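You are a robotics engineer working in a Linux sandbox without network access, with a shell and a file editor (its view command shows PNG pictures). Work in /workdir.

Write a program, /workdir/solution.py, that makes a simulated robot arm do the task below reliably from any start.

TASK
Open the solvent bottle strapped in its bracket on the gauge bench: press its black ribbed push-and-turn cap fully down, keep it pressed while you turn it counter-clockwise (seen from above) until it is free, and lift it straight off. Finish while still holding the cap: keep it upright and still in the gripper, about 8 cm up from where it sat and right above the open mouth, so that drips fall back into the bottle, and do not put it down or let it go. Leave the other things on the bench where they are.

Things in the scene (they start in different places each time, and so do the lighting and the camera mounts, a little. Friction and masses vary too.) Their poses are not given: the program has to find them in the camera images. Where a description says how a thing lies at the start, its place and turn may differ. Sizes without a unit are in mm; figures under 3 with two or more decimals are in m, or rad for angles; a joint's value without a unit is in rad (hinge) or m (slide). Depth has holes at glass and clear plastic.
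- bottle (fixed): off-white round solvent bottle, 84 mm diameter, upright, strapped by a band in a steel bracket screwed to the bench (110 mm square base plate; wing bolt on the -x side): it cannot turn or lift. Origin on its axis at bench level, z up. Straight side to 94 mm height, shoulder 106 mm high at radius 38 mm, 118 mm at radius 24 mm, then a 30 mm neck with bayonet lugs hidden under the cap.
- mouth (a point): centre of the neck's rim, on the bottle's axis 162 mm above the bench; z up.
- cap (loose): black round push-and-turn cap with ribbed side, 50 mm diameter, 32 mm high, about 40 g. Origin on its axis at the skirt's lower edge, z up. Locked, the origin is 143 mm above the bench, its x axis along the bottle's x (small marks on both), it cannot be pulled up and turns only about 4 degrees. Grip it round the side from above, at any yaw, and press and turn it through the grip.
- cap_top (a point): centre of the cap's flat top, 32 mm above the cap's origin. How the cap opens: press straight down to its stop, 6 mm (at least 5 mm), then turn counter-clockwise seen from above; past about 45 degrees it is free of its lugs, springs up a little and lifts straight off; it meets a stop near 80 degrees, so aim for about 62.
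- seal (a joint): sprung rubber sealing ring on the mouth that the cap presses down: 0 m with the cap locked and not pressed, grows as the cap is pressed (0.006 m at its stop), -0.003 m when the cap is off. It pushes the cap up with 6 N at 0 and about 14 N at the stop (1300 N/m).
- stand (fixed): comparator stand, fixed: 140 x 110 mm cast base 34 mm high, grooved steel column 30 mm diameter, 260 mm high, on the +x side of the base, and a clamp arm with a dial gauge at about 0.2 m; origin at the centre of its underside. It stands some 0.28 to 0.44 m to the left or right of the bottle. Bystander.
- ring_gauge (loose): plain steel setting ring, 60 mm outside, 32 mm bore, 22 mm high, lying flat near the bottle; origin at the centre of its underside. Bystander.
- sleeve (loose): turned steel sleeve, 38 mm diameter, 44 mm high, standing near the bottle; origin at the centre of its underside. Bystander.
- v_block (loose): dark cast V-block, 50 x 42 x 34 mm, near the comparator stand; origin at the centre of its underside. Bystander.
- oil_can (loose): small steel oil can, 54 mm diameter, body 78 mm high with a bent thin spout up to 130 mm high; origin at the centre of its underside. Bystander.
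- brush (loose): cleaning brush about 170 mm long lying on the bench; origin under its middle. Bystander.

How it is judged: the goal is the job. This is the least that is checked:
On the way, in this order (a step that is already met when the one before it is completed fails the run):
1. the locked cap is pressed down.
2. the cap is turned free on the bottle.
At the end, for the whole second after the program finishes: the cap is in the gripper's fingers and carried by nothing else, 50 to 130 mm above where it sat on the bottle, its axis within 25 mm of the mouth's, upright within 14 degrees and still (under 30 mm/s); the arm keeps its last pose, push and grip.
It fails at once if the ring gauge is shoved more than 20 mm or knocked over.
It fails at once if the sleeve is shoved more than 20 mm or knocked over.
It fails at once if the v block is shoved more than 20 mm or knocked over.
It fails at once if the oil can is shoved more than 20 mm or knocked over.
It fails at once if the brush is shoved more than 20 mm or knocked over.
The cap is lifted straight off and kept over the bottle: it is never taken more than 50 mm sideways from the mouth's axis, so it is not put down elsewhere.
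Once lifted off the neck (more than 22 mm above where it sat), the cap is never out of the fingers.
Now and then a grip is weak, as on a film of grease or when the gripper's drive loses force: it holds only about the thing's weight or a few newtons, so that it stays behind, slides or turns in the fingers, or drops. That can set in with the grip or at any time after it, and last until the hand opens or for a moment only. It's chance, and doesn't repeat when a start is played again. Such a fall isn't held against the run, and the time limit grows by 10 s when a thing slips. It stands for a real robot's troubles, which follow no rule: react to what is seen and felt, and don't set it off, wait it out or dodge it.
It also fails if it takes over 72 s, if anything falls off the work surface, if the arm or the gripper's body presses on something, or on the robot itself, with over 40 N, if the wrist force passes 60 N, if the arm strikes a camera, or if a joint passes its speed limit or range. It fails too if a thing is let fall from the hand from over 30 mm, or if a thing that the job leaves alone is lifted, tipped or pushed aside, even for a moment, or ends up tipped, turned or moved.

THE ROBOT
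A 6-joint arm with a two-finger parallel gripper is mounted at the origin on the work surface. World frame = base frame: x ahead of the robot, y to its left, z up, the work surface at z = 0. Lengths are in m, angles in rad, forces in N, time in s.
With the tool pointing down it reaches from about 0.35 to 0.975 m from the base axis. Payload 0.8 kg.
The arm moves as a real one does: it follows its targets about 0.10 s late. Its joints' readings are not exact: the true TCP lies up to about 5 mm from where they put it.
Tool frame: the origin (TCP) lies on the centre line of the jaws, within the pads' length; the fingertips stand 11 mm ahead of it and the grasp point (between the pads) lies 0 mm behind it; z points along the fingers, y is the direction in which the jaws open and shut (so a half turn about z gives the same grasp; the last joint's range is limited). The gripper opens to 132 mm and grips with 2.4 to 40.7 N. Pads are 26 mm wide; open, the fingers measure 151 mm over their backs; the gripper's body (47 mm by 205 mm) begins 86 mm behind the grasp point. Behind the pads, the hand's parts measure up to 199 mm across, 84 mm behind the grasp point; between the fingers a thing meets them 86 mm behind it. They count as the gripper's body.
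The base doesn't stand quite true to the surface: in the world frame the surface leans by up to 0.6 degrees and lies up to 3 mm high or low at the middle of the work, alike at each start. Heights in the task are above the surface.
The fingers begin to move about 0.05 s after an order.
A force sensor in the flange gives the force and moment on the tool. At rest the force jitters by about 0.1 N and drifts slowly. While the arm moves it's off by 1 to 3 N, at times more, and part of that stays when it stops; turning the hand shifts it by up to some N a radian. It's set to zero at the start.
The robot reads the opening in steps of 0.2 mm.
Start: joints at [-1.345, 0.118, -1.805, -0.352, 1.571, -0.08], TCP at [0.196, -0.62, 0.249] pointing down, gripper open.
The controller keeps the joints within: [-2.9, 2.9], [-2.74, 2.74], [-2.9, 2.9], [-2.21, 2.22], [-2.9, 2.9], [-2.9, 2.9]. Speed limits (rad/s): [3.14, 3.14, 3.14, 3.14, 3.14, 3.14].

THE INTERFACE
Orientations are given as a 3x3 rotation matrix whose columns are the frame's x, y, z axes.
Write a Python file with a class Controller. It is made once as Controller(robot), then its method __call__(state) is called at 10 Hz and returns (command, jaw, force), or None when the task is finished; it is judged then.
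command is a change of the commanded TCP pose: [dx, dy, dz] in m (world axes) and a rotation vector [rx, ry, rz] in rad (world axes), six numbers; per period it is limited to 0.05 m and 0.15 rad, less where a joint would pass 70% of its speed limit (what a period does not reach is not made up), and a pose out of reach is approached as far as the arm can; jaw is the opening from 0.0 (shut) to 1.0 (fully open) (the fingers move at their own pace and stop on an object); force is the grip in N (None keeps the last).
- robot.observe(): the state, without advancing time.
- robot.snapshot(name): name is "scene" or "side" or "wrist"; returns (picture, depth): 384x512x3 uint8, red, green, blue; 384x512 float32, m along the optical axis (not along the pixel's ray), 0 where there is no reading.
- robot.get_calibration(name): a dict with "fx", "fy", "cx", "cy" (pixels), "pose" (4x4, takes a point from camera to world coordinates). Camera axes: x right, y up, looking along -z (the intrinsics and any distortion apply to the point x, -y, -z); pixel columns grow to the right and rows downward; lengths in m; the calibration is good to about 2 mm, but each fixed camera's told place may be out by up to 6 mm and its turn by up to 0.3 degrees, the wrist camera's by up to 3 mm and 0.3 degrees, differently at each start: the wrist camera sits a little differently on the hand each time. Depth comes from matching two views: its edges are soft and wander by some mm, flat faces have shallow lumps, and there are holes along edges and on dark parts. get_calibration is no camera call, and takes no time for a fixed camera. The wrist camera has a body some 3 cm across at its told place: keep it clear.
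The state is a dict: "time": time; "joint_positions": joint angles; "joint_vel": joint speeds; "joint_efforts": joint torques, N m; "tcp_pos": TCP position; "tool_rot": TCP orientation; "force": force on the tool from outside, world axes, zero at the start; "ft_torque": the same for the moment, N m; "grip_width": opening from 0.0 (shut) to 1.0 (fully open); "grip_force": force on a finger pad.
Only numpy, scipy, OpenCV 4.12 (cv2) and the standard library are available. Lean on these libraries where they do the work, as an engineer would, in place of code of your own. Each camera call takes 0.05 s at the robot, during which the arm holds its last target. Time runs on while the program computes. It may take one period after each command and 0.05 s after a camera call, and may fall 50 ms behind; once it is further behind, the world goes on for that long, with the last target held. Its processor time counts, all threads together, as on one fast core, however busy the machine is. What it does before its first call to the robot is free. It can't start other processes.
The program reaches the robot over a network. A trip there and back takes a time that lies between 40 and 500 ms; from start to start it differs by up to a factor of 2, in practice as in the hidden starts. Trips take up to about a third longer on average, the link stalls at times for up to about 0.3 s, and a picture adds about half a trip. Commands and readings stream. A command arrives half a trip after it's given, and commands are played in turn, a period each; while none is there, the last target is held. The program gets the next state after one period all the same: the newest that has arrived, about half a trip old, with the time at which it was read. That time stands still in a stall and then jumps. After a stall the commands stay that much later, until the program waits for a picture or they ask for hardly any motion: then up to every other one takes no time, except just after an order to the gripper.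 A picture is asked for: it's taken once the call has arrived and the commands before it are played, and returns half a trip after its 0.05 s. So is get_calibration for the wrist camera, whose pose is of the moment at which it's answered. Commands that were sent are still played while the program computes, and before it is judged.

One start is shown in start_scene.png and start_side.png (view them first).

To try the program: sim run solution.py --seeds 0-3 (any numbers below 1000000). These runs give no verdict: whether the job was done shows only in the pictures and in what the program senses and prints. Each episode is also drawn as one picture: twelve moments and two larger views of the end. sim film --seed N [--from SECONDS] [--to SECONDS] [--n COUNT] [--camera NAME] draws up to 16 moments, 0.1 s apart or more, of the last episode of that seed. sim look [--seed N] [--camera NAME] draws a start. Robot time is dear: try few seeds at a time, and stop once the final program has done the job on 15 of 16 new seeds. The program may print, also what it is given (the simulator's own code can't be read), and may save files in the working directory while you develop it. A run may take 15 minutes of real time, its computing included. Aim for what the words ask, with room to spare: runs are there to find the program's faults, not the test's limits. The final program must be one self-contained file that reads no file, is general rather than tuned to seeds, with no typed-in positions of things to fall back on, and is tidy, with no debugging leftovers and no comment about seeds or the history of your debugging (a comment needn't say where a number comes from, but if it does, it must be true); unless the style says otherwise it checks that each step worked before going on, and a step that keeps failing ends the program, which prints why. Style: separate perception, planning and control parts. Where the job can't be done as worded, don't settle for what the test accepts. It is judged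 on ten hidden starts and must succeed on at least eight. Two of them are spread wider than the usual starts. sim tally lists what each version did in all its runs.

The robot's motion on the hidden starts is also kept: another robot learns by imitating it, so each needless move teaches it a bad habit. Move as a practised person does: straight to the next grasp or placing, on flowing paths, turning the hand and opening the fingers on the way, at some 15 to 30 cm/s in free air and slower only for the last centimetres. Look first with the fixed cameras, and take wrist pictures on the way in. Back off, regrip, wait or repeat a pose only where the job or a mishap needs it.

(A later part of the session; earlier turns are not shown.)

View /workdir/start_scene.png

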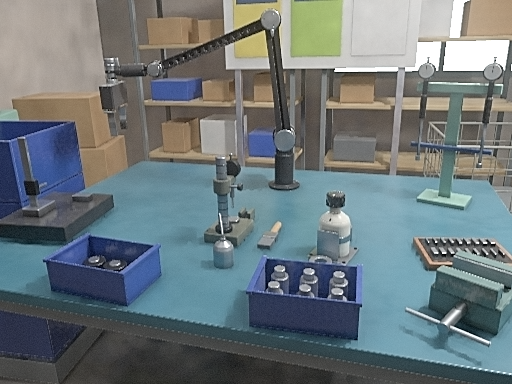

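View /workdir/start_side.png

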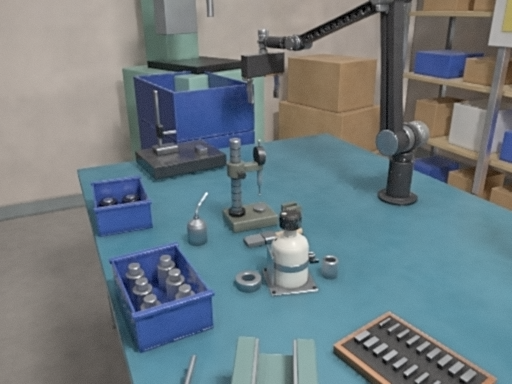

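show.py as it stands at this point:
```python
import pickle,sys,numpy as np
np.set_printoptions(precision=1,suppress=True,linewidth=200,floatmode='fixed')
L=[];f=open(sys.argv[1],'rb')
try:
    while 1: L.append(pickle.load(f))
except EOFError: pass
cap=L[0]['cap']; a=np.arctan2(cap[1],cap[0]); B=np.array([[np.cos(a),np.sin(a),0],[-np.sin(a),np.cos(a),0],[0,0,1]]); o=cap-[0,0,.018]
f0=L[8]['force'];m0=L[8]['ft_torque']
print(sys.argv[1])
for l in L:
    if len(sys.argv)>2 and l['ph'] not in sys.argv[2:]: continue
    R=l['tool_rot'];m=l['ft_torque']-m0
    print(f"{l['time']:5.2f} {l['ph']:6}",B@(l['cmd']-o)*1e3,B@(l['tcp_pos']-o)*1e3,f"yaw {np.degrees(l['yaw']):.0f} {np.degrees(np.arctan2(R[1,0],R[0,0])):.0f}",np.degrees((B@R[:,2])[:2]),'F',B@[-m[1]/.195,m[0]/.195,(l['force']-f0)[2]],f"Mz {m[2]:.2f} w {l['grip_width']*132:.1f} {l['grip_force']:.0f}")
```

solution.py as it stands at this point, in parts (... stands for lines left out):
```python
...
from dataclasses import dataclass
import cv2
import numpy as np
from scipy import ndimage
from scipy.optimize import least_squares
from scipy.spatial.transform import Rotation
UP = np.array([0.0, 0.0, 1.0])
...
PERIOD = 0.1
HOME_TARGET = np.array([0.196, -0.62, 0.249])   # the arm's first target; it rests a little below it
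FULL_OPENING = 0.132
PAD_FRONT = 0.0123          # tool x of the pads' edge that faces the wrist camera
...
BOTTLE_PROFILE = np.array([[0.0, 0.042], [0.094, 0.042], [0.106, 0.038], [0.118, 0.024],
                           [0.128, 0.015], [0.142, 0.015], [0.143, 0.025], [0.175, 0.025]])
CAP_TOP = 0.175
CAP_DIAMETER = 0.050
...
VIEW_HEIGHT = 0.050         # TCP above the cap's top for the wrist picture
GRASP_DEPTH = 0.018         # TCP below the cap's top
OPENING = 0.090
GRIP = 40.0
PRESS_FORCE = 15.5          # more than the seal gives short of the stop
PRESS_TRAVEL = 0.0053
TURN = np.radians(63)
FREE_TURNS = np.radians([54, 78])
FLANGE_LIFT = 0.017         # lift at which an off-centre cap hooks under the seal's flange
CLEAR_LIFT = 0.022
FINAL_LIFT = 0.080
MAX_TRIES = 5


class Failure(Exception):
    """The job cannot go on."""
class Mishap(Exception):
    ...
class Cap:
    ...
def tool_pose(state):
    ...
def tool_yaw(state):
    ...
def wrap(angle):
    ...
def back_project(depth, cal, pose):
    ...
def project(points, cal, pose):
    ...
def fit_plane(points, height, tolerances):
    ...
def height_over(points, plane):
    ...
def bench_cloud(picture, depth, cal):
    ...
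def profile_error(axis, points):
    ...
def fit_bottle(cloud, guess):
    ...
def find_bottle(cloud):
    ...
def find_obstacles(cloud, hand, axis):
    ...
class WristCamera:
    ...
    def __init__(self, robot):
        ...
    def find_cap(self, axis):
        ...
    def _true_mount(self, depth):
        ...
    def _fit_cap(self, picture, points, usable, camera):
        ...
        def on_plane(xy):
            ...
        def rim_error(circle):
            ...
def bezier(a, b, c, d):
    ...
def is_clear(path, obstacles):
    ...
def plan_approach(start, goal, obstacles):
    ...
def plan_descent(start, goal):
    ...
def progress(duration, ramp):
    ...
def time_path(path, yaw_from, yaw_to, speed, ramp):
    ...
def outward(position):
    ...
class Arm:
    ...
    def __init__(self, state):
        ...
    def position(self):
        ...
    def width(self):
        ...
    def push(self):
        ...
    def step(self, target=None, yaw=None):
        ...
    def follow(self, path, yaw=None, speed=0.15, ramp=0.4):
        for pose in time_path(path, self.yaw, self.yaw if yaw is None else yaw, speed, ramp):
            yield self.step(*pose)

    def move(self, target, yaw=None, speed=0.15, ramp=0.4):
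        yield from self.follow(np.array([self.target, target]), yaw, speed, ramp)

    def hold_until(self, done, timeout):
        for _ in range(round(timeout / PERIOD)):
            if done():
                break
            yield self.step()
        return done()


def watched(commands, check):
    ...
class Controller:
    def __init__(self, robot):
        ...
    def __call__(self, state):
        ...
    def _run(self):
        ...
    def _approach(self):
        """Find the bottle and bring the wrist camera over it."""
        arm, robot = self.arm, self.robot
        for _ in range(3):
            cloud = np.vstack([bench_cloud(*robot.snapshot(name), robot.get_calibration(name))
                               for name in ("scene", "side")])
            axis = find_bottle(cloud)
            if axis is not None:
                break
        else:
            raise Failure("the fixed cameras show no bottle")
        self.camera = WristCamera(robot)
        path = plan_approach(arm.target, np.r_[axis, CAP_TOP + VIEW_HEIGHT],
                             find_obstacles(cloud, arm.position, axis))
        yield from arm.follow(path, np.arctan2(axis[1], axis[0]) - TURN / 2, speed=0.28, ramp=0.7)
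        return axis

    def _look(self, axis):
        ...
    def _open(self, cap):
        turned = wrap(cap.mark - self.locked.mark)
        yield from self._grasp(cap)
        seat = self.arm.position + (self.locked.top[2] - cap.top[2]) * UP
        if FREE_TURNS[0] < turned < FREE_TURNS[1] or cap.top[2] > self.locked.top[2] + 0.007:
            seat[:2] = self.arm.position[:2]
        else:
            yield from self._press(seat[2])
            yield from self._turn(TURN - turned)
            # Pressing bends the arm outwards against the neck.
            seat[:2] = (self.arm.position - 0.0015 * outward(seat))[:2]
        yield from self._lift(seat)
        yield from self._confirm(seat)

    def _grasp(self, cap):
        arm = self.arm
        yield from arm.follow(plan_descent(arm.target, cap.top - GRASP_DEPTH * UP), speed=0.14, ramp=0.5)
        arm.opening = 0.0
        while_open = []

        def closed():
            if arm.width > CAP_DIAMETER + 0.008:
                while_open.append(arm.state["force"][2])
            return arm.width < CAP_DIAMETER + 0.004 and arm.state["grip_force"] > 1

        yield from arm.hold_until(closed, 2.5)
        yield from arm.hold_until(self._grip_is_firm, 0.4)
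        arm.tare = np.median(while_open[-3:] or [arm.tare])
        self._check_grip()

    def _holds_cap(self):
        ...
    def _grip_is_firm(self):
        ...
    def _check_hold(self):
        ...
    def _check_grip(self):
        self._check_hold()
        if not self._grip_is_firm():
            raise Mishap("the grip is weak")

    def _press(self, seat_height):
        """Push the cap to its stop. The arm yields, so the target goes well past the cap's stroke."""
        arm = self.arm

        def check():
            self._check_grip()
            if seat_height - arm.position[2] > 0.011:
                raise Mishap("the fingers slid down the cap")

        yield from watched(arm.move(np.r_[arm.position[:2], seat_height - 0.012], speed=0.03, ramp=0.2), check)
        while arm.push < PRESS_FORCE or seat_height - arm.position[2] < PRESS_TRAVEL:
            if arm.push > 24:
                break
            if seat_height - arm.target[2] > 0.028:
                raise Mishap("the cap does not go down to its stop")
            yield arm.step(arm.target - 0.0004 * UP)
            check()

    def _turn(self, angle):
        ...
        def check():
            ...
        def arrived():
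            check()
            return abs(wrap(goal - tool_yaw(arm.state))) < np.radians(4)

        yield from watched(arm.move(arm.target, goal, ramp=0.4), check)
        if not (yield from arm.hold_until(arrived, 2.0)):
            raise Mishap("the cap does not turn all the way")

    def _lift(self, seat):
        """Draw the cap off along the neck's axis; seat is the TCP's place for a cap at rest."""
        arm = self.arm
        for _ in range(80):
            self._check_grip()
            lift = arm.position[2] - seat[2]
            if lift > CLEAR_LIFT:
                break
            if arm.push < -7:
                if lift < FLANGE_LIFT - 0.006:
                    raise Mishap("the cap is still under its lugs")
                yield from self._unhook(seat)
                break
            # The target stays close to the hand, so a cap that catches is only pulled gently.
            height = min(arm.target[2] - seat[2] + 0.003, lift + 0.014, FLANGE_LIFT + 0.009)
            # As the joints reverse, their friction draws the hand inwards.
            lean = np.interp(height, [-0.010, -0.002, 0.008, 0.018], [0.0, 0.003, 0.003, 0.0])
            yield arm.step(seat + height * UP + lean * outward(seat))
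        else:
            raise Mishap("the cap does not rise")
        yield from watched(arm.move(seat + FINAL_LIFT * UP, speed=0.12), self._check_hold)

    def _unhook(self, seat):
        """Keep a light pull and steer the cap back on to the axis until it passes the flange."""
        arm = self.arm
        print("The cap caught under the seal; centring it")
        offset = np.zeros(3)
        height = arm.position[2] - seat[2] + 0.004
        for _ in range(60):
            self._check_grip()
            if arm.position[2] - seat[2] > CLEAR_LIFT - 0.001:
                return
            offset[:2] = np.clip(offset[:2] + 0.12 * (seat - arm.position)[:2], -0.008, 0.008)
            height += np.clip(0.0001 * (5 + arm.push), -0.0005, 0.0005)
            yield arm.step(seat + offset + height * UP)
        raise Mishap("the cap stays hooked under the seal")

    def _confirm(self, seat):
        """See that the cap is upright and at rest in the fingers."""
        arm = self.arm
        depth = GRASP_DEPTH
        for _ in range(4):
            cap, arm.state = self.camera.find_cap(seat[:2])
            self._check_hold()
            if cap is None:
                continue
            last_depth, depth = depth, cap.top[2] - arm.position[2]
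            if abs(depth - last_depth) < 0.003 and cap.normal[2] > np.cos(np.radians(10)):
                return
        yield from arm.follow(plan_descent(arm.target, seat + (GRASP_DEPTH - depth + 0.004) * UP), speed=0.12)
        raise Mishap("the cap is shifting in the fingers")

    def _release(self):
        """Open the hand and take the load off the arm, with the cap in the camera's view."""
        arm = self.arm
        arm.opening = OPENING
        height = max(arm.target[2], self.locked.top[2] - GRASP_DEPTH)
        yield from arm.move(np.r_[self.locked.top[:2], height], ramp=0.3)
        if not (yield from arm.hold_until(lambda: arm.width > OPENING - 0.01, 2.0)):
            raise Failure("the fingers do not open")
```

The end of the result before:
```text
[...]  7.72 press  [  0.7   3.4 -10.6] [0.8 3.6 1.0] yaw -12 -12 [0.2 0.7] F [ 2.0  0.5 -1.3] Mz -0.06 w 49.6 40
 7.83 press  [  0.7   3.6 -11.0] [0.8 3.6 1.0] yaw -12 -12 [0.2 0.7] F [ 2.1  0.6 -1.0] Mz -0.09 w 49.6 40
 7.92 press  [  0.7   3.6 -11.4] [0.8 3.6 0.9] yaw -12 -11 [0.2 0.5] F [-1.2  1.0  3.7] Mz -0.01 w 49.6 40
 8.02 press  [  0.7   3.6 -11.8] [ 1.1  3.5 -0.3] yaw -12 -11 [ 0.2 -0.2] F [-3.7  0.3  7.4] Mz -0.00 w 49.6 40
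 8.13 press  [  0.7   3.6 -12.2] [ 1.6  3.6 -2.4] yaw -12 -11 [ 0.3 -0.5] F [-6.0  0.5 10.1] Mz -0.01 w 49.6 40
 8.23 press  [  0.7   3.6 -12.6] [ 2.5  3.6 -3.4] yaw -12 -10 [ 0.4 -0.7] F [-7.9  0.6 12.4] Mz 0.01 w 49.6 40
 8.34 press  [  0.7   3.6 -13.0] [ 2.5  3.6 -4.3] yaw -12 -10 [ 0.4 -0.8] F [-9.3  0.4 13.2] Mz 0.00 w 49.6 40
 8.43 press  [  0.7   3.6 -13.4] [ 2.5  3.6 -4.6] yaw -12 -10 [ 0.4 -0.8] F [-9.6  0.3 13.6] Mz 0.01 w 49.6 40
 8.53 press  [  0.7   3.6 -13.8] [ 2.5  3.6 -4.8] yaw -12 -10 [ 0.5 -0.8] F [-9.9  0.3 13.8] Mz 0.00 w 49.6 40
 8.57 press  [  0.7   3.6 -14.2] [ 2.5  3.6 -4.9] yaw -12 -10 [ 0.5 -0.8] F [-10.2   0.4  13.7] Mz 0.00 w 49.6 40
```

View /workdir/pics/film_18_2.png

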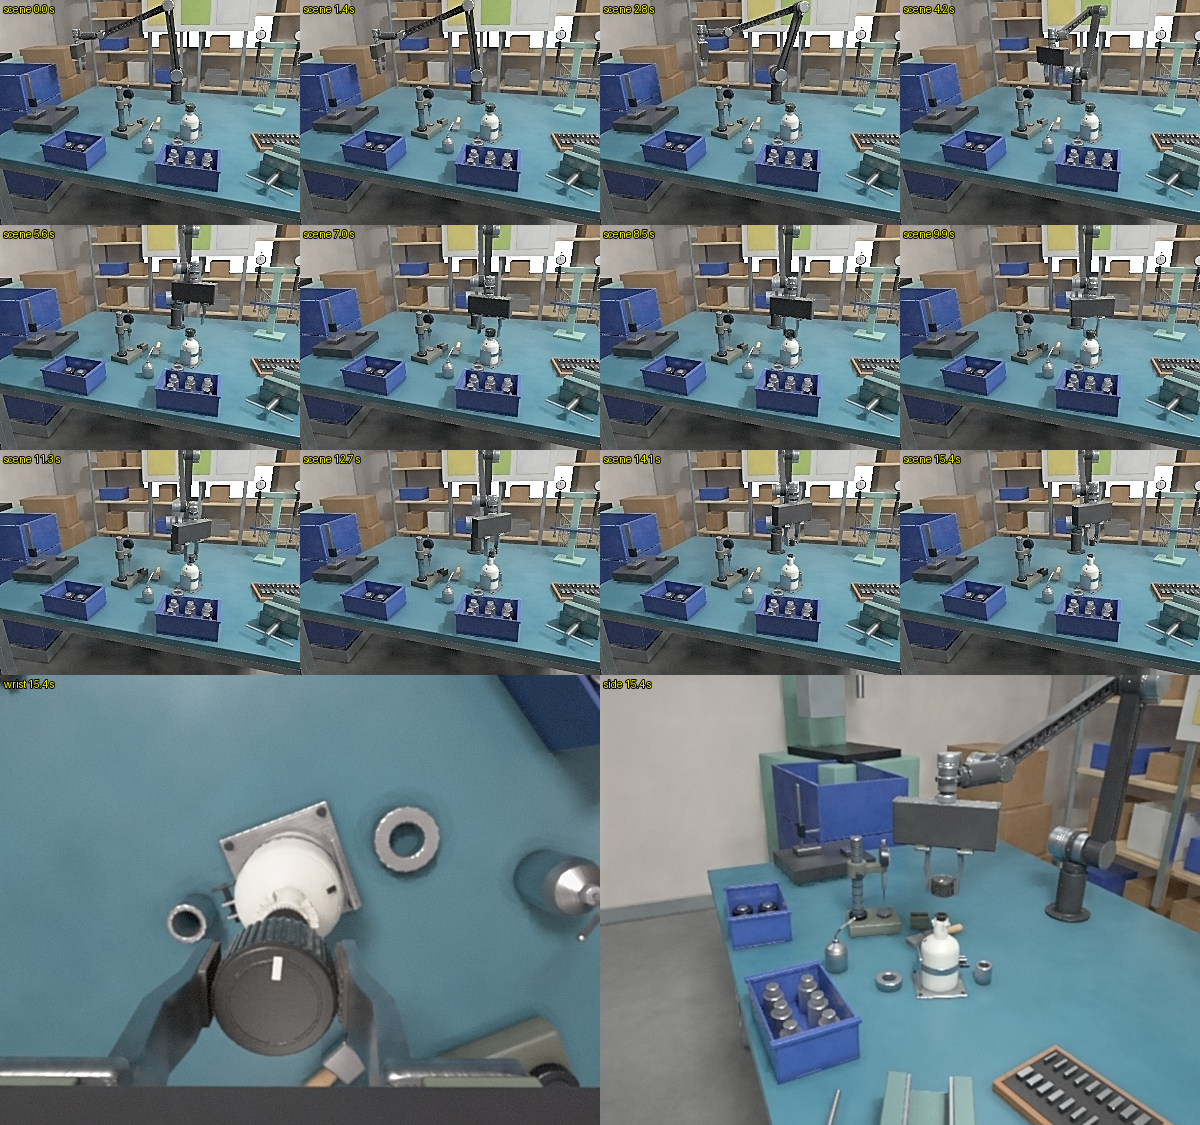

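```bash
cd /workdir; python3 - <<'E'
s=open('solution.py').read()
def rep(a,b):
    global s
    assert s.count(a)==1,a
    s=s.replace(a,b)
rep("""speed=0.28, ramp=0.7)
        return axis""","""speed=0.28, ramp=0.8)
        yield from arm.settle()
        return axis""")
rep("""    def hold_until(self, done, timeout):""","""    def settle(self):
        \"\"\"Let the wrist stop swinging, so that a picture matches the joint readings.\"\"\"
        for _ in range(2):
            yield self.step()

    def tilt(self, rotation_vector):
        for share in np.diff(progress(0.8, 0.4), prepend=0.0):
            command, jaw, force = self.step()
            yield command + np.r_[0.0, 0.0, 0.0, share * rotation_vector], jaw, force

    def hold_until(self, done, timeout):""")
rep("seat_height - 0.012], speed","seat_height - 0.013], speed")
rep("""        if FREE_TURNS[0] < turned < FREE_TURNS[1] or cap.top[2] > self.locked.top[2] + 0.007:
            seat[:2] = self.arm.position[:2]
        else:
            yield from self._press(seat[2])
            yield from self._turn(TURN - turned)
""","""        free = FREE_TURNS[0] < turned < FREE_TURNS[1] or cap.top[2] > self.locked.top[2] + 0.007
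        if not free:
            yield from self._press(seat[2])
            yield from self._turn(TURN - turned)
""")
a=s.index("    def _lift(self, seat):"); b=s.index("    def _unhook")
s=s[:a]+'''    def _lift(self, seat):
        """Draw the cap off along the neck's axis; seat is the TCP's place for a cap at rest."""
        arm = self.arm
        try:
            yield from self._clear_neck(seat)
        except Mishap:
            if self._holds_cap():
                yield from self._set_back(seat)
            raise
        yield from watched(arm.move(seat + FINAL_LIFT * UP, speed=0.15, ramp=0.3), self._check_hold)

    def _clear_neck(self, seat):
        arm = self.arm
        for _ in range(80):
            lift, height = arm.position[2] - seat[2], arm.target[2] - seat[2]
            # A weak grip is renewed only while the cap is sure to be still on the neck.
            if height < CLEAR_LIFT:
                self._check_grip()
            self._check_hold()
            if lift > CLEAR_LIFT:
                return
            if arm.push < -7:
                if lift < FLANGE_LIFT - 0.006:
                    raise Mishap("the cap is still under its lugs")
                return (yield from self._unhook(seat))
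            # The target stays close to the hand, so a cap that catches is only pulled gently.
            height = min(height + 0.003, lift + 0.014, FLANGE_LIFT + 0.010)
            # As the joints reverse, their friction draws the hand inwards.
            lean = np.interp(height, [-0.010, -0.002, 0.008, 0.018], [0.0, 0.003, 0.003, 0.0])
            yield arm.step(seat + height * UP + lean * outward(seat))
        raise Mishap("the cap does not rise")

'''+s[b:]
rep("""            self._check_grip()
            if arm.position[2] - seat[2] > CLEAR_LIFT - 0.001:""","""            self._check_hold()
            if arm.position[2] - seat[2] > CLEAR_LIFT:""")
rep("CLEAR_LIFT = 0.022","CLEAR_LIFT = 0.021")
a=s.index("    def _confirm(self, seat):"); b=s.index("    def _release")
s=s[:a]+'''    def _confirm(self, seat):
        """See that the cap is at rest in the fingers, and make up for any shift it has made."""
        arm = self.arm
        depth = GRASP_DEPTH
        for attempt in range(4):
            cap, arm.state = self.camera.find_cap(seat[:2])
            self._check_hold()
            if cap is None:
                continue
            last_depth, depth = depth, cap.top[2] - arm.position[2]
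            if abs(depth - last_depth) < 0.004 and (attempt > 0 or self._grip_is_firm()):
                break
        else:
            yield from self._set_back(seat + (GRASP_DEPTH - depth) * UP)
            raise Mishap("the cap keeps shifting in the fingers")
        if abs(depth - GRASP_DEPTH) > 0.008:
            yield from watched(arm.move(arm.target + (GRASP_DEPTH - depth) * UP), self._check_hold)
        if cap.normal[2] < np.cos(np.radians(7)):
            yield from watched(arm.tilt(np.cross(cap.normal, UP)), self._check_hold)

    def _set_back(self, seat):
        """Lower the cap on to the bottle until the bottle bears it."""
        arm = self.arm
        if arm.target[2] > seat[2] + 0.045:
            yield from arm.move(seat + 0.040 * UP)
        while arm.target[2] > seat[2] + 0.003 and arm.push < 4:
            yield arm.step(np.r_[seat[:2], arm.target[2] - 0.002])

'''+s[b:]
rep("""            raise Failure("the fingers do not open")
""","""            raise Failure("the fingers do not open")
        yield from arm.settle()
""")
open('solution.py','w').write(s)
E
cat > inject.py <<'E'

_C2=Controller
class Controller(_C2):
    """fault injection: MODE"""
    t0=None; over=False
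    def __call__(s,st):
        if s.t0 is not None and not s.over and MODE.startswith('grease') and st['grip_force']>.5: st=dict(st,grip_force=40.)
        out=super().__call__(st)
        if out is None or not s.log: return out
        ph=s.log[-1]['ph']; n=sum(l['ph']==ph for l in s.log)
        if s.t0 is None and ph==WHEN[0] and n>=WHEN[1]: s.t0=len(s.log); print('inject',st['time'])
        if s.t0 is not None and not s.over:
            if out[1]>0 or len(s.log)-s.t0>=DUR: s.over=True
            elif MODE=='drop': return out[0],.40,2.4
            elif MODE!='hook': return out[0],out[1],2.4
        return out
    def _clear_neck(s,seat):
        if MODE=='hook':
            o=outward(seat); bad=seat+.004*np.cross(UP,o)
            u=s._unhook; s._unhook=lambda x:u(seat)
            return (yield from super()._clear_neck(bad))
        return (yield from super()._clear_neck(seat))
E
mk(){ (echo "MODE,WHEN,DUR=$2"; cat solution.py devtail.py inject.py) > $1; }
mk i1.py "'hook',('x',0),0"; mk i2.py "'grease',('turn',3),4"; mk i3.py "'drop',('lift',6),4"
rm data/L*; sim run i1.py --seeds 3;  python3 show.py data/L* clear_neck unhook; sim run i2.py --seeds 4; sim run i3.py --seeds 5-6
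```

```text
seed 3: ran (31.47 s, 0.06 s of it while the program computed)
  peaks (forces smoothed over 0.04 s; joint_speed as a share of its limit): {'wrist_N': 36.72, 'joint_speed': 0.39}
  printed:
    5.5 cap (array([ 462.4, -129.2,  177.9]), array([ 5.5,  1.7, 47.7]), np.float64(0.8), 10)
    The cap caught under the seal; centring it
    Gripping afresh: the cap stays hooked under the seal
    20.6 cap (array([ 455.2, -123.4,  192. ]), array([ -4.6,  -7.9, -12.2]), np.float64(7.3), 74)
    The cap caught under the seal; centring it
    28.9 cap (array([ 454.4, -128. ,  262.2]), array([ -1. ,  -0.3, -14.4]), np.float64(17.8), 73)
    Done: the cap is held above the mouth
seed 3 drawn, picture: /workdir/pics/film_19_3.png
1 run
data/L462_-129.pkl
10.38 clear_neck [ -0.6   4.6 -11.3] [ 0.9  0.6 -5.5] yaw 16 15 [ 0.7 -0.4] F [-16.5   0.9  16.3] Mz -0.16 w 49.6 40
10.45 clear_neck [-0.2  4.6 -8.3] [ 1.0  0.5 -5.5] yaw 16 16 [ 0.7 -0.5] F [-16.5   0.8  16.5] Mz -0.15 w 49.6 40
10.55 clear_neck [ 0.9  4.6 -5.3] [ 1.0  0.5 -5.5] yaw 16 16 [ 0.7 -0.5] F [-16.4   0.8  16.7] Mz -0.14 w 49.6 40
10.68 clear_neck [ 2.1  4.6 -2.3] [ 1.0  0.4 -5.5] yaw 16 16 [ 0.7 -0.5] F [-16.4   0.8  16.4] Mz -0.12 w 49.6 40
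10.80 clear_neck [2.4 4.6 0.7] [ 1.0  0.4 -5.5] yaw 16 16 [ 0.7 -0.5] F [-16.4   0.8  16.6] Mz -0.12 w 49.6 40
10.89 clear_neck [2.4 4.6 3.7] [ 1.0  0.4 -5.5] yaw 16 16 [ 0.7 -0.5] F [-16.4   0.8  16.5] Mz -0.12 w 49.6 40
10.99 clear_neck [2.4 4.6 6.7] [ 1.0  0.4 -5.5] yaw 16 16 [ 0.7 -0.5] F [-16.4   0.8  16.6] Mz -0.12 w 49.6 40
11.05 clear_neck [2.4 4.6 8.5] [ 1.0  0.4 -5.5] yaw 16 16 [ 0.7 -0.7] F [-15.1  -0.0  16.5] Mz -0.11 w 49.6 40
11.09 clear_neck [2.4 4.6 8.5] [ 1.0  0.4 -5.5] yaw 16 16 [ 0.6 -0.9] F [-14.2  -0.4  16.2] Mz -0.09 w 49.6 40
11.19 clear_neck [2.4 4.6 8.5] [ 1.0  0.4 -5.5] yaw 16 16 [ 0.5 -0.6] F [-11.0   0.0  16.0] Mz -0.00 w 49.6 40
11.38 clear_neck [2.3 4.6 9.3] [ 0.8  0.5 -4.7] yaw 16 16 [ 0.1 -0.4] F [-5.7  0.0  9.4] Mz 0.00 w 49.6 40
11.46 clear_neck [ 1.9  4.6 10.5] [ 0.8  0.5 -3.5] yaw 16 16 [-0.1 -0.4] F [-4.8 -0.1  7.6] Mz 0.01 w 49.6 40
11.57 clear_neck [ 1.2  4.6 12.9] [ 0.8  0.5 -1.1] yaw 16 16 [-0.1 -0.3] F [-2.3 -0.4  5.4] Mz 0.01 w 49.6 40
11.68 clear_neck [ 0.5  4.6 15.0] [0.7 0.5 1.0] yaw 16 16 [-0.2 -0.2] F [-0.1 -0.5  3.1] Mz 0.01 w 49.6 40
11.77 clear_neck [-0.0  4.6 17.0] [0.5 0.5 3.0] yaw 16 16 [-0.3 -0.0] F [ 1.3 -0.2  1.1] Mz 0.00 w 49.6 40
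11.87 clear_neck [-0.3  4.6 17.7] [-0.3  0.6  3.7] yaw 16 16 [-0.5 -0.1] F [ 0.8 -0.6 -0.3] Mz -0.00 w 49.6 40
11.97 clear_neck [-0.4  4.6 18.1] [-1.0  1.0  4.1] yaw 16 16 [-0.6 -0.3] F [ 2.2 -1.3 -2.5] Mz 0.01 w 49.6 40
12.10 clear_neck [-0.6  4.6 21.1] [-0.5  1.6  7.2] yaw 16 16 [-0.4 -0.4] F [ 1.5 -1.7 -1.6] Mz 0.01 w 49.6 40
12.20 clear_neck [-0.6  4.6 24.1] [-0.5  1.7 10.4] yaw 16 16 [-0.3 -0.5] F [ 1.0 -2.3 -1.8] Mz 0.02 w 49.6 40
12.30 clear_neck [-0.6  4.6 26.9] [-0.9  1.7 12.9] yaw 16 16 [-0.3 -0.6] F [ 0.7 -2.9 -1.7] Mz 0.02 w 49.6 40
12.39 clear_neck [-0.6  4.6 27.7] [-1.1  1.8 15.2] yaw 16 16 [-0.2 -0.6] F [ 0.7 -3.4 -1.6] Mz 0.01 w 49.6 40
12.49 clear_neck [-0.6  4.6 27.7] [-0.8  6.6 17.0] yaw 16 17 [-0.1  0.2] F [ 1.0 -2.0 -3.2] Mz 0.02 w 49.6 40
12.56 clear_neck [-0.6  4.6 27.7] [-1.2  6.6 17.1] yaw 16 17 [-0.1  0.5] F [ 0.8 -1.2 -2.7] Mz 0.03 w 49.6 40
12.66 clear_neck [-0.6  4.6 27.7] [-1.6  6.4 17.2] yaw 16 17 [-0.2  0.4] F [ 2.1 -1.5 -4.2] Mz 0.02 w 49.6 40
12.76 unhook [-0.3 -0.1 21.2] [-2.9  6.1 17.5] yaw 16 17 [-0.4  0.3] F [ 4.7 -1.8 -8.5] Mz 0.06 w 49.6 40
12.86 unhook [ 0.1 -0.7 20.7] [-3.6  5.9 17.8] yaw 16 17 [-0.6  0.2] F [ 11.9  -2.5 -16.3] Mz 0.13 w 49.6 40
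12.98 unhook [ 0.5 -1.3 20.2] [-4.3  5.5 18.2] yaw 16 17 [-0.8  0.1] F [ 16.6  -3.3 -21.3] Mz 0.19 w 49.6 40
13.06 unhook [ 1.0 -1.9 19.7] [-4.5  5.4 18.2] yaw 16 17 [-0.9  0.1] F [ 17.3  -3.3 -22.1] Mz 0.20 w 49.6 40
13.12 unhook [ 1.5 -2.4 19.2] [-4.5  5.4 18.2] yaw 16 17 [-0.9  0.1] F [ 17.4  -3.3 -22.1] Mz 0.21 w 49.6 40
13.22 unhook [ 2.0 -3.0 18.7] [-4.5  5.4 18.2] yaw 16 17 [-0.9  0.1] F [ 17.4  -3.3 -21.9] Mz 0.22 w 49.6 40
13.32 unhook [ 2.4 -3.6 18.2] [-4.5  5.4 18.2] yaw 16 17 [-0.9  0.1] F [ 17.4  -3.4 -22.0] Mz 0.21 w 49.6 40
13.46 unhook [ 2.9 -4.2 17.7] [-4.3  5.3 18.2] yaw 16 17 [-0.8  0.6] F [  8.1  -1.2 -15.8] Mz 0.09 w 49.6 40
13.56 unhook [ 3.3 -4.7 17.2] [-4.1  5.3 18.0] yaw 16 17 [-0.7  0.8] F [  5.0  -0.5 -14.3] Mz 0.07 w 49.6 40
13.64 unhook [ 3.7 -5.3 16.7] [-4.0  5.3 17.9] yaw 16 17 [-0.7  0.8] F [  2.5  -0.2 -11.9] Mz 0.05 w 49.6 40
13.74 unhook [ 4.1 -5.9 16.5] [-3.6  5.4 17.7] yaw 16 17 [-0.7  1.0] F [-3.1  0.4 -7.3] Mz 0.01 w 49.6 40
13.84 unhook [ 4.3 -6.4 16.3] [-2.4  5.5 17.6] yaw 16 16 [-0.5  0.9] F [-3.5  0.8 -7.4] Mz 0.00 w 49.6 40
13.97 unhook [ 4.1 -6.4 16.3] [-0.5  5.6 17.6] yaw 16 17 [-0.2  0.8] F [-4.3  1.4 -5.5] Mz -0.01 w 49.6 40
14.07 unhook [ 3.8 -6.5 16.2] [ 1.2  4.6 17.8] yaw 16 17 [0.0 0.9] F [-1.9  2.0 -6.0] Mz -0.04 w 49.6 40
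14.15 unhook [ 3.4 -6.6 16.2] [ 2.1  3.4 17.6] yaw 16 17 [0.1 1.0] F [-1.1  2.8 -6.0] Mz -0.03 w 49.6 40
14.28 unhook [ 3.0 -6.5 16.1] [ 3.3 -0.5 17.5] yaw 16 17 [0.2 0.6] F [ 0.0  2.8 -6.4] Mz -0.04 w 49.6 40
14.38 unhook [ 2.4 -6.1 16.1] [ 4.0 -2.5 17.6] yaw 16 17 [0.2 0.5] F [-1.0  3.2 -4.8] Mz -0.03 w 49.6 40
14.46 unhook [ 1.8 -5.5 16.1] [ 4.3 -4.0 17.5] yaw 16 17 [0.2 0.3] F [ 0.3  2.9 -5.6] Mz 0.00 w 49.6 40
14.56 unhook [ 1.3 -4.8 16.3] [ 3.7 -5.4 16.9] yaw 16 17 [-0.0  0.1] F [-3.8  3.2 -3.7] Mz 0.01 w 49.6 40
14.68 unhook [ 0.8 -4.1 16.5] [ 3.7 -5.5 16.8] yaw 16 17 [-0.0  0.2] F [-4.0  3.6 -3.4] Mz 0.01 w 49.6 40
14.73 unhook [ 0.3 -3.4 16.7] [ 3.6 -5.5 16.8] yaw 16 16 [-0.0  0.2] F [-4.0  3.7 -3.2] Mz 0.01 w 49.6 40
14.83 unhook [-0.2 -2.6 17.0] [ 3.6 -5.5 16.8] yaw 16 17 [-0.0  0.2] F [-4.1  3.8 -3.3] Mz 0.01 w 49.6 40
14.90 unhook [-0.7 -1.9 17.2] [ 3.7 -5.5 16.8] yaw 16 17 [-0.0  0.2] F [-4.1  3.8 -3.4] Mz 0.02 w 49.6 40
14.93 unhook [-1.2 -1.2 17.4] [ 3.7 -5.5 16.8] yaw 16 17 [-0.0  0.2] F [-4.1  3.8 -3.3] Mz 0.01 w 49.6 40
15.07 unhook [-1.7 -0.5 17.6] [ 3.6 -5.5 16.8] yaw 16 17 [-0.0  0.2] F [-4.1  3.8 -3.4] Mz 0.01 w 49.6 40
15.26 unhook [-2.2  0.3 17.7] [ 3.6 -5.5 16.9] yaw 16 16 [-0.0  0.2] F [-3.7  3.8 -3.9] Mz 0.01 w 49.6 40
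15.36 unhook [-2.7  1.0 17.6] [ 3.5 -5.5 17.0] yaw 16 16 [0.0 0.2] F [-1.0  3.4 -6.7] Mz -0.03 w 49.6 40
15.41 unhook [-3.2  1.7 17.3] [ 3.4 -5.6 17.1] yaw 16 16 [0.0 0.2] F [ 0.3  3.1 -8.3] Mz -0.04 w 49.6 40
15.49 unhook [-3.6  2.5 16.8] [ 3.2 -5.6 17.5] yaw 16 16 [0.1 0.1] F [  3.2   2.5 -12.1] Mz -0.07 w 49.6 40
15.62 unhook [-4.0  3.2 16.3] [ 2.4 -5.7 17.8] yaw 16 16 [ 0.2 -0.2] F [  5.2   1.7 -12.8] Mz -0.07 w 49.6 40
15.72 unhook [-4.2  4.0 15.8] [ 1.6 -5.7 17.8] yaw 16 16 [ 0.1 -0.4] F [  6.6   1.1 -14.2] Mz -0.10 w 49.6 40
15.89 unhook [-4.3  4.8 15.3] [-0.0 -5.8 17.8] yaw 16 16 [-0.0 -0.7] F [  4.1   0.7 -13.1] Mz -0.05 w 49.6 40
15.99 unhook [-4.3  5.5 14.8] [-0.7 -5.7 17.9] yaw 16 16 [-0.0 -0.9] F [  5.8   0.0 -14.2] Mz -0.07 w 49.6 40
16.10 unhook [-4.1  6.3 14.3] [-1.8 -5.7 17.9] yaw 16 16 [-0.1 -1.1] F [  5.4  -0.8 -14.8] Mz -0.06 w 49.6 40
16.20 unhook [-3.9  7.0 13.8] [-2.6 -5.7 17.9] yaw 16 16 [-0.1 -1.3] F [  4.8  -0.7 -13.1] Mz -0.05 w 49.6 40
16.30 unhook [-3.6  7.8 13.3] [-2.8 -5.6 18.0] yaw 16 16 [-0.0 -1.5] F [  6.5  -1.1 -13.6] Mz -0.06 w 49.6 40
16.40 unhook [-3.2  8.2 12.8] [-3.1 -5.6 17.9] yaw 16 16 [-0.0 -1.4] F [  5.7  -0.7 -12.8] Mz -0.06 w 49.6 40
16.50 unhook [-2.7  8.3 12.3] [-3.2 -5.6 17.8] yaw 16 16 [ 0.0 -1.3] F [  6.0  -0.7 -12.4] Mz -0.05 w 49.6 40
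16.57 unhook [-2.2  8.4 11.8] [-3.2 -5.6 17.8] yaw 16 16 [ 0.0 -1.3] F [  5.4  -0.7 -11.9] Mz -0.05 w 49.6 40
16.64 unhook [-1.7  8.6 11.3] [-3.3 -5.6 17.7] yaw 16 16 [ 0.0 -1.3] F [  4.3  -0.6 -10.7] Mz -0.04 w 49.6 40
16.74 unhook [-1.2  8.7 10.9] [-3.3 -5.5 17.7] yaw 16 16 [ 0.1 -1.3] F [ 3.0 -1.2 -9.5] Mz -0.01 w 49.6 40
16.88 unhook [-0.7  8.8 10.7] [-3.5 -5.1 17.6] yaw 16 16 [ 0.1 -1.7] F [ 0.6 -3.3 -7.4] Mz -0.01 w 49.6 40
16.98 unhook [-0.7  8.7 10.9] [-1.1  2.1 19.4] yaw 16 16 [ 0.7 -0.6] F [ 1.0 -2.0 -3.2] Mz -0.00 w 49.6 40
17.09 unhook [-0.7  8.3 11.4] [-0.0  3.8 20.8] yaw 16 17 [ 0.9 -0.7] F [-0.7 -2.5  1.1] Mz 0.00 w 49.6 40
17.19 unhook [-0.8  7.9 11.9] [ 0.0  3.9 20.7] yaw 16 17 [ 0.9 -0.9] F [-1.1 -3.4  1.4] Mz 0.02 w 49.6 40
17.28 unhook [-0.9  7.5 12.4] [ 0.1  3.9 19.4] yaw 16 17 [ 0.8 -1.0] F [-1.7 -4.2  1.8] Mz 0.01 w 49.6 40
17.38 unhook [-1.0  7.1 12.9] [ 0.2  4.1 17.6] yaw 16 17 [ 0.6 -1.0] F [-2.0 -4.5  3.8] Mz 0.02 w 49.6 40
17.44 unhook [-1.1  6.6 13.4] [ 0.2  4.2 16.5] yaw 16 17 [ 0.5 -1.0] F [-1.6 -4.6  3.8] Mz 0.02 w 49.6 40
17.54 unhook [-1.2  5.9 13.9] [ 1.1  6.7 15.8] yaw 16 16 [ 0.6 -0.6] F [-1.6 -4.0  5.8] Mz 0.00 w 49.6 40
17.68 unhook [-1.5  5.2 14.4] [ 1.5  6.7 15.7] yaw 16 16 [ 0.6 -0.7] F [-3.9 -3.9  8.8] Mz -0.08 w 49.6 40
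17.79 unhook [-1.7  4.4 14.9] [ 1.5  6.8 15.7] yaw 16 16 [ 0.6 -0.7] F [-3.8 -4.0  8.7] Mz -0.07 w 49.6 40
17.89 unhook [-2.0  3.7 15.4] [ 1.5  6.7 15.7] yaw 16 16 [ 0.6 -0.7] F [-3.7 -4.0  8.7] Mz -0.06 w 49.6 40
18.00 unhook [-2.2  2.9 15.9] [ 1.4  6.8 15.7] yaw 16 16 [ 0.6 -0.7] F [-3.2 -4.0  8.6] Mz -0.06 w 49.6 40
18.08 unhook [-2.5  2.2 16.4] [ 1.4  6.8 15.7] yaw 16 16 [ 0.6 -0.7] F [-2.7 -4.1  8.5] Mz -0.05 w 49.6 40
18.17 unhook [-2.7  1.5 16.9] [ 1.4  6.7 15.7] yaw 16 16 [ 0.5 -0.7] F [-2.2 -4.1  8.4] Mz -0.04 w 49.6 40
18.25 unhook [-2.9  0.7 17.4] [ 1.3  6.8 15.8] yaw 16 16 [ 0.5 -0.7] F [-1.6 -4.2  8.3] Mz -0.03 w 49.6 40
18.34 unhook [-3.1 -0.0 17.9] [ 1.2  6.7 15.8] yaw 16 16 [ 0.5 -0.6] F [-0.1 -4.2  7.2] Mz 0.01 w 49.6 40
18.48 unhook [-3.3 -0.7 18.4] [ 0.9  6.7 15.9] yaw 16 17 [ 0.5 -0.5] F [ 1.0 -3.8  4.9] Mz 0.03 w 49.6 40
18.57 unhook [-3.4 -1.5 18.9] [ 0.6  6.7 16.0] yaw 16 17 [ 0.4 -0.3] F [ 1.5 -3.5  4.5] Mz 0.04 w 49.6 40
18.68 unhook [-3.5 -2.2 19.4] [ 0.0  6.7 16.1] yaw 16 17 [ 0.4 -0.1] F [ 1.5 -3.2  4.0] Mz 0.05 w 49.6 40
22.38 clear_neck [-7.9  6.1 17.1] [-8.6  2.1 15.3] yaw 16 16 [ 0.1 -0.4] F [ 1.2 -1.1 -1.9] Mz 0.03 w 50.8 39
22.48 clear_neck [-8.6  6.1 20.1] [-8.4  2.1 15.3] yaw 16 16 [0.1 0.2] F [-0.6  0.1  0.2] Mz 0.00 w 50.6 39
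22.57 clear_neck [-8.6  6.1 23.1] [-8.4  2.0 15.3] yaw 16 16 [0.1 0.3] F [-0.4 -0.0 -0.1] Mz 0.00 w 50.6 39
22.68 clear_neck [-8.6  6.1 26.1] [-8.4  2.0 15.3] yaw 16 16 [0.1 0.2] F [-0.3 -0.1 -0.2] Mz 0.01 w 50.6 39
22.82 clear_neck [-8.6  6.1 28.2] [-8.4  2.0 15.3] yaw 16 16 [0.1 0.2] F [-0.3 -0.0 -0.2] Mz 0.01 w 50.6 39
22.93 clear_neck [-8.6  6.1 28.2] [-8.4  2.0 15.3] yaw 16 16 [0.1 0.2] F [-0.3 -0.0 -0.1] Mz -0.00 w 50.6 39
23.04 clear_neck [-8.6  6.1 28.2] [-8.4  2.0 15.3] yaw 16 16 [0.1 0.1] F [ 0.7 -0.1 -0.7] Mz 0.01 w 50.6 39
23.11 clear_neck [-8.6  6.1 28.2] [-8.8  2.0 15.3] yaw 16 16 [-0.0 -0.2] F [ 3.8 -0.8 -2.6] Mz 0.01 w 50.6 39
23.18 clear_neck [-8.6  6.1 28.2] [-9.1  2.0 15.8] yaw 16 16 [-0.0  0.1] F [10.1 -0.9 -6.8] Mz 0.06 w 50.6 39
23.27 unhook [ 0.5  0.4 19.8] [-9.5  2.0 16.3] yaw 16 16 [-0.1 -0.0] F [ 17.7  -1.7 -13.8] Mz 0.11 w 50.6 38
23.36 unhook [ 1.6  0.3 19.3] [-9.6  1.9 16.7] yaw 16 16 [-0.1 -0.1] F [ 20.9  -2.1 -18.1] Mz 0.09 w 50.6 38
23.47 unhook [ 2.7  0.1 18.8] [-9.7  1.8 17.1] yaw 16 16 [-0.2 -0.0] F [ 25.5  -2.6 -24.1] Mz 0.10 w 50.6 38
23.57 unhook [ 3.8 -0.0 18.3] [-9.8  1.7 17.3] yaw 16 16 [-0.2 -0.0] F [ 26.9  -2.8 -24.4] Mz 0.11 w 50.4 38
23.73 unhook [ 4.9 -0.1 17.8] [-9.8  1.7 17.3] yaw 16 16 [-0.2 -0.0] F [ 27.1  -2.8 -24.4] Mz 0.13 w 50.4 38
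23.82 unhook [ 6.0 -0.3 17.3] [-9.8  1.7 17.2] yaw 16 16 [-0.2 -0.0] F [ 27.0  -2.8 -24.3] Mz 0.11 w 50.4 38
23.92 unhook [ 7.1 -0.4 16.8] [-9.7  1.7 17.2] yaw 16 16 [-0.2 -0.1] F [ 23.5  -2.4 -21.4] Mz 0.10 w 50.4 38
24.00 unhook [ 8.0 -0.5 17.3] [-7.9  1.7 15.7] yaw 16 16 [-0.8  0.2] F [-1.6  0.1  4.0] Mz 0.01 w 50.6 39
24.10 unhook [ 8.1 -0.6 17.7] [-4.8 -0.1 14.6] yaw 16 16 [-0.7 -0.1] F [-0.0 -0.2 -1.3] Mz 0.01 w 50.6 39
24.23 unhook [ 8.1 -0.6 18.2] [-1.6  0.2 15.9] yaw 16 16 [-0.5  0.0] F [-2.3  0.2 -0.8] Mz 0.01 w 50.6 39
24.28 unhook [ 8.1 -0.6 18.7] [-1.2  0.4 15.4] yaw 16 16 [-0.6  0.1] F [-3.2  0.4 -0.6] Mz 0.02 w 50.4 39
24.38 unhook [ 8.1 -0.6 19.2] [-0.9  0.6 14.3] yaw 16 17 [-0.8 -0.1] F [-6.3  0.2  0.1] Mz 0.00 w 50.4 39
24.48 unhook [ 8.1 -0.6 19.7] [-0.5  0.8 13.5] yaw 16 17 [-0.9 -0.3] F [-7.9 -0.2  0.3] Mz -0.01 w 50.4 39
24.57 unhook [ 8.0 -0.6 20.2] [-0.1  0.8 12.5] yaw 16 17 [-1.0 -0.3] F [-9.8  0.0  2.4] Mz -0.00 w 50.4 39
24.69 unhook [ 7.9 -0.7 20.7] [ 0.5  1.0 11.8] yaw 16 16 [-1.1 -0.3] F [-11.3   0.1   2.7] Mz -0.02 w 50.2 39
24.80 unhook [ 7.8 -0.7 21.2] [ 0.7  1.1 11.7] yaw 16 16 [-1.2 -0.3] F [-11.9   0.0   2.2] Mz -0.02 w 50.2 39
24.90 unhook [ 7.6 -0.8 21.7] [ 0.7  1.1 11.7] yaw 16 16 [-1.2 -0.3] F [-11.9   0.0   1.9] Mz -0.01 w 50.2 39
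25.02 unhook [ 7.5 -0.9 22.2] [ 0.7  1.0 11.7] yaw 16 16 [-1.2 -0.3] F [-11.9   0.1   1.6] Mz -0.01 w 50.2 39
25.12 unhook [ 7.3 -0.9 22.7] [ 0.7  1.0 11.7] yaw 16 16 [-1.2 -0.3] F [-11.8   0.1   1.1] Mz -0.01 w 50.2 39
25.23 unhook [ 7.2 -1.0 23.2] [ 0.6  1.0 11.8] yaw 16 16 [-1.3 -0.3] F [-11.1  -0.0   0.5] Mz 0.00 w 50.2 39
25.29 unhook [ 7.0 -1.0 23.7] [ 0.6  1.0 11.8] yaw 16 16 [-1.3 -0.3] F [-10.7  -0.1   0.5] Mz 0.01 w 50.2 39
25.35 unhook [ 6.9 -1.1 24.2] [ 0.6  1.0 11.9] yaw 16 16 [-1.3 -0.3] F [-10.4  -0.1   0.1] Mz 0.01 w 50.2 39
25.45 unhook [ 6.8 -1.1 24.7] [ 0.5  1.0 11.9] yaw 16 16 [-1.3 -0.3] F [-9.9 -0.2 -0.1] Mz 0.01 w 50.2 39
25.57 unhook [ 6.7 -1.2 25.2] [ 0.5  1.0 12.0] yaw 16 16 [-1.4 -0.3] F [-9.3 -0.2 -0.7] Mz 0.01 w 50.2 39
25.70 unhook [ 6.5 -1.2 25.6] [ 0.4  0.9 12.1] yaw 16 17 [-1.4 -0.3] F [-8.7 -0.3 -1.0] Mz 0.00 w 50.2 39
25.83 unhook [ 6.4 -1.2 26.0] [ 0.3  0.9 12.3] yaw 16 17 [-1.5 -0.3] F [-7.4 -0.4 -1.8] Mz 0.01 w 50.2 39
25.93 unhook [ 6.3 -1.3 26.3] [ 0.2  0.8 12.6] yaw 16 17 [-1.5 -0.2] F [-6.7 -0.2 -2.5] Mz 0.01 w 50.2 39
26.03 unhook [ 6.2 -1.3 26.6] [ 0.2  0.8 13.1] yaw 16 17 [-1.4 -0.2] F [-6.6 -0.2 -2.8] Mz 0.01 w 50.2 39
26.13 unhook [ 6.1 -1.3 26.9] [ 0.3  0.9 13.8] yaw 16 17 [-1.4 -0.2] F [-6.6 -0.1 -2.6] Mz 0.02 w 50.2 39
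26.23 unhook [ 6.0 -1.4 27.2] [ 0.3  1.0 14.5] yaw 16 17 [-1.4 -0.2] F [-6.5 -0.1 -2.7] Mz 0.01 w 50.2 39
26.32 unhook [ 5.9 -1.4 27.5] [ 0.3  1.0 15.1] yaw 16 17 [-1.4 -0.2] F [-6.4 -0.1 -2.8] Mz 0.02 w 50.2 39
26.42 unhook [ 5.8 -1.5 27.8] [ 0.6  1.5 15.9] yaw 16 17 [-1.3 -0.1] F [-6.3  0.2 -2.7] Mz 0.01 w 50.2 39
26.54 unhook [ 5.4 -1.9 27.7] [ 2.7  3.6 18.1] yaw 16 17 [-0.9  0.2] F [ 0.1  0.0 -6.6] Mz -0.01 w 50.2 39
26.64 unhook [ 5.0 -2.3 27.4] [ 2.4  3.7 18.5] yaw 16 17 [-0.9  0.4] F [ 1.7 -0.1 -9.4] Mz 0.00 w 50.2 39
26.74 unhook [ 4.7 -2.6 26.9] [ 2.3  3.4 19.0] yaw 16 17 [-0.8  0.7] F [  3.4   0.0 -12.6] Mz -0.00 w 50.2 39
26.80 unhook [ 4.4 -2.9 26.4] [ 2.1  3.1 19.4] yaw 16 17 [-0.8  0.7] F [  3.9   0.3 -13.5] Mz -0.00 w 50.2 39
26.81 unhook [ 4.1 -3.2 25.9] [ 2.1  3.1 19.4] yaw 16 17 [-0.8  0.7] F [  4.0   0.4 -13.5] Mz -0.00 w 50.2 39
26.91 unhook [ 3.8 -3.5 25.4] [ 1.7  2.7 20.1] yaw 16 17 [-0.8  0.5] F [  4.4   0.4 -14.7] Mz -0.01 w 50.2 39
27.11 unhook [ 3.6 -3.6 24.9] [ 1.0  1.9 21.2] yaw 16 17 [-0.7  0.5] F [  4.7   1.1 -16.6] Mz -0.01 w 50.0 40
27.19 unhook [ 3.5 -3.7 24.4] [ 0.9  1.5 21.6] yaw 16 16 [-0.7  0.5] F [  4.9   1.3 -16.9] Mz -0.01 w 50.0 40
seed 4: stopped at 11.06 s: joint 6 passed its speed limit (11.06 s, 0.05 s of it while the program computed)
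  peaks (forces smoothed over 0.04 s; joint_speed as a share of its limit): {'wrist_N': 29.68, 'joint_speed': 1.48}
  printed:
    6.7 cap (array([594.5, 221.9, 176.1]), array([ 2.5, -3.7, 49.4]), np.float64(0.5), 340)
    inject 9.85
    Gripping afresh: the grip is weak
seed 4 drawn, picture: /workdir/pics/film_20_4.png
1 run
seed 5: ran (21.32 s, 0.05 s of it while the program computed)
  peaks (forces smoothed over 0.04 s; joint_speed as a share of its limit): {'wrist_N': 31.45, 'joint_speed': 0.39}
  printed:
    4.7 cap (array([ 579.6, -235.7,  175.5]), array([-6.3,  1.2, 50. ]), np.float64(0.4), 355)
    inject 11.625
    12.3 cap (array([ 578.6, -233.4,  178. ]), array([-0.5, -1. , 61. ]), np.float64(0.7), 57)
    12.8 cap (array([ 578.2, -234.9,  178.3]), array([-1.5,  0.3, 61.2]), np.float64(0.1), 59)
    Gripping afresh: the cap is not between the pads
    15.0 cap (array([ 578.5, -235.6,  178.1]), array([ -0.3,   0.3, 123.8]), np.float64(0.4), 60)
    19.9 cap (array([ 577.2, -235.2,  256.2]), array([ -0.5,  -0.2, -17.8]), np.float64(0.1), 59)
    Done: the cap is held above the mouth
seed 6: ran (22.66 s, 0.05 s of it while the program computed)
  peaks (forces smoothed over 0.04 s; joint_speed as a share of its limit): {'wrist_N': 27.55, 'joint_speed': 0.39}
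  printed:
    5.6 cap (array([522.7, 121.3, 180.9]), array([ 1.5, 10.2, 44.5]), np.float64(0.3), 355)
    inject 12.875
    13.5 cap (array([524.6, 124.6, 183.6]), array([ 3.1,  0.5, 61. ]), np.float64(14.9), 59)
    13.9 cap (array([521.5, 121.6, 183.2]), array([-1. ,  0.4, 61.2]), np.float64(0.1), 56)
    Gripping afresh: the cap is not between the pads
    16.3 cap (array([522.3, 121.9, 184.1]), array([ 5.000e-01, -1.000e-01,  1.339e+02]), np.float64(0.5), 56)
    21.2 cap (array([521.4, 121.8, 261. ]), array([ -0.1,  -0.3, -17. ]), np.float64(0.2), 57)
    Done: the cap is held above the mouth
seed 5 drawn, picture: /workdir/pics/film_22_5.png
seed 6 drawn, picture: /workdir/pics/film_22_6.png
2 run
```

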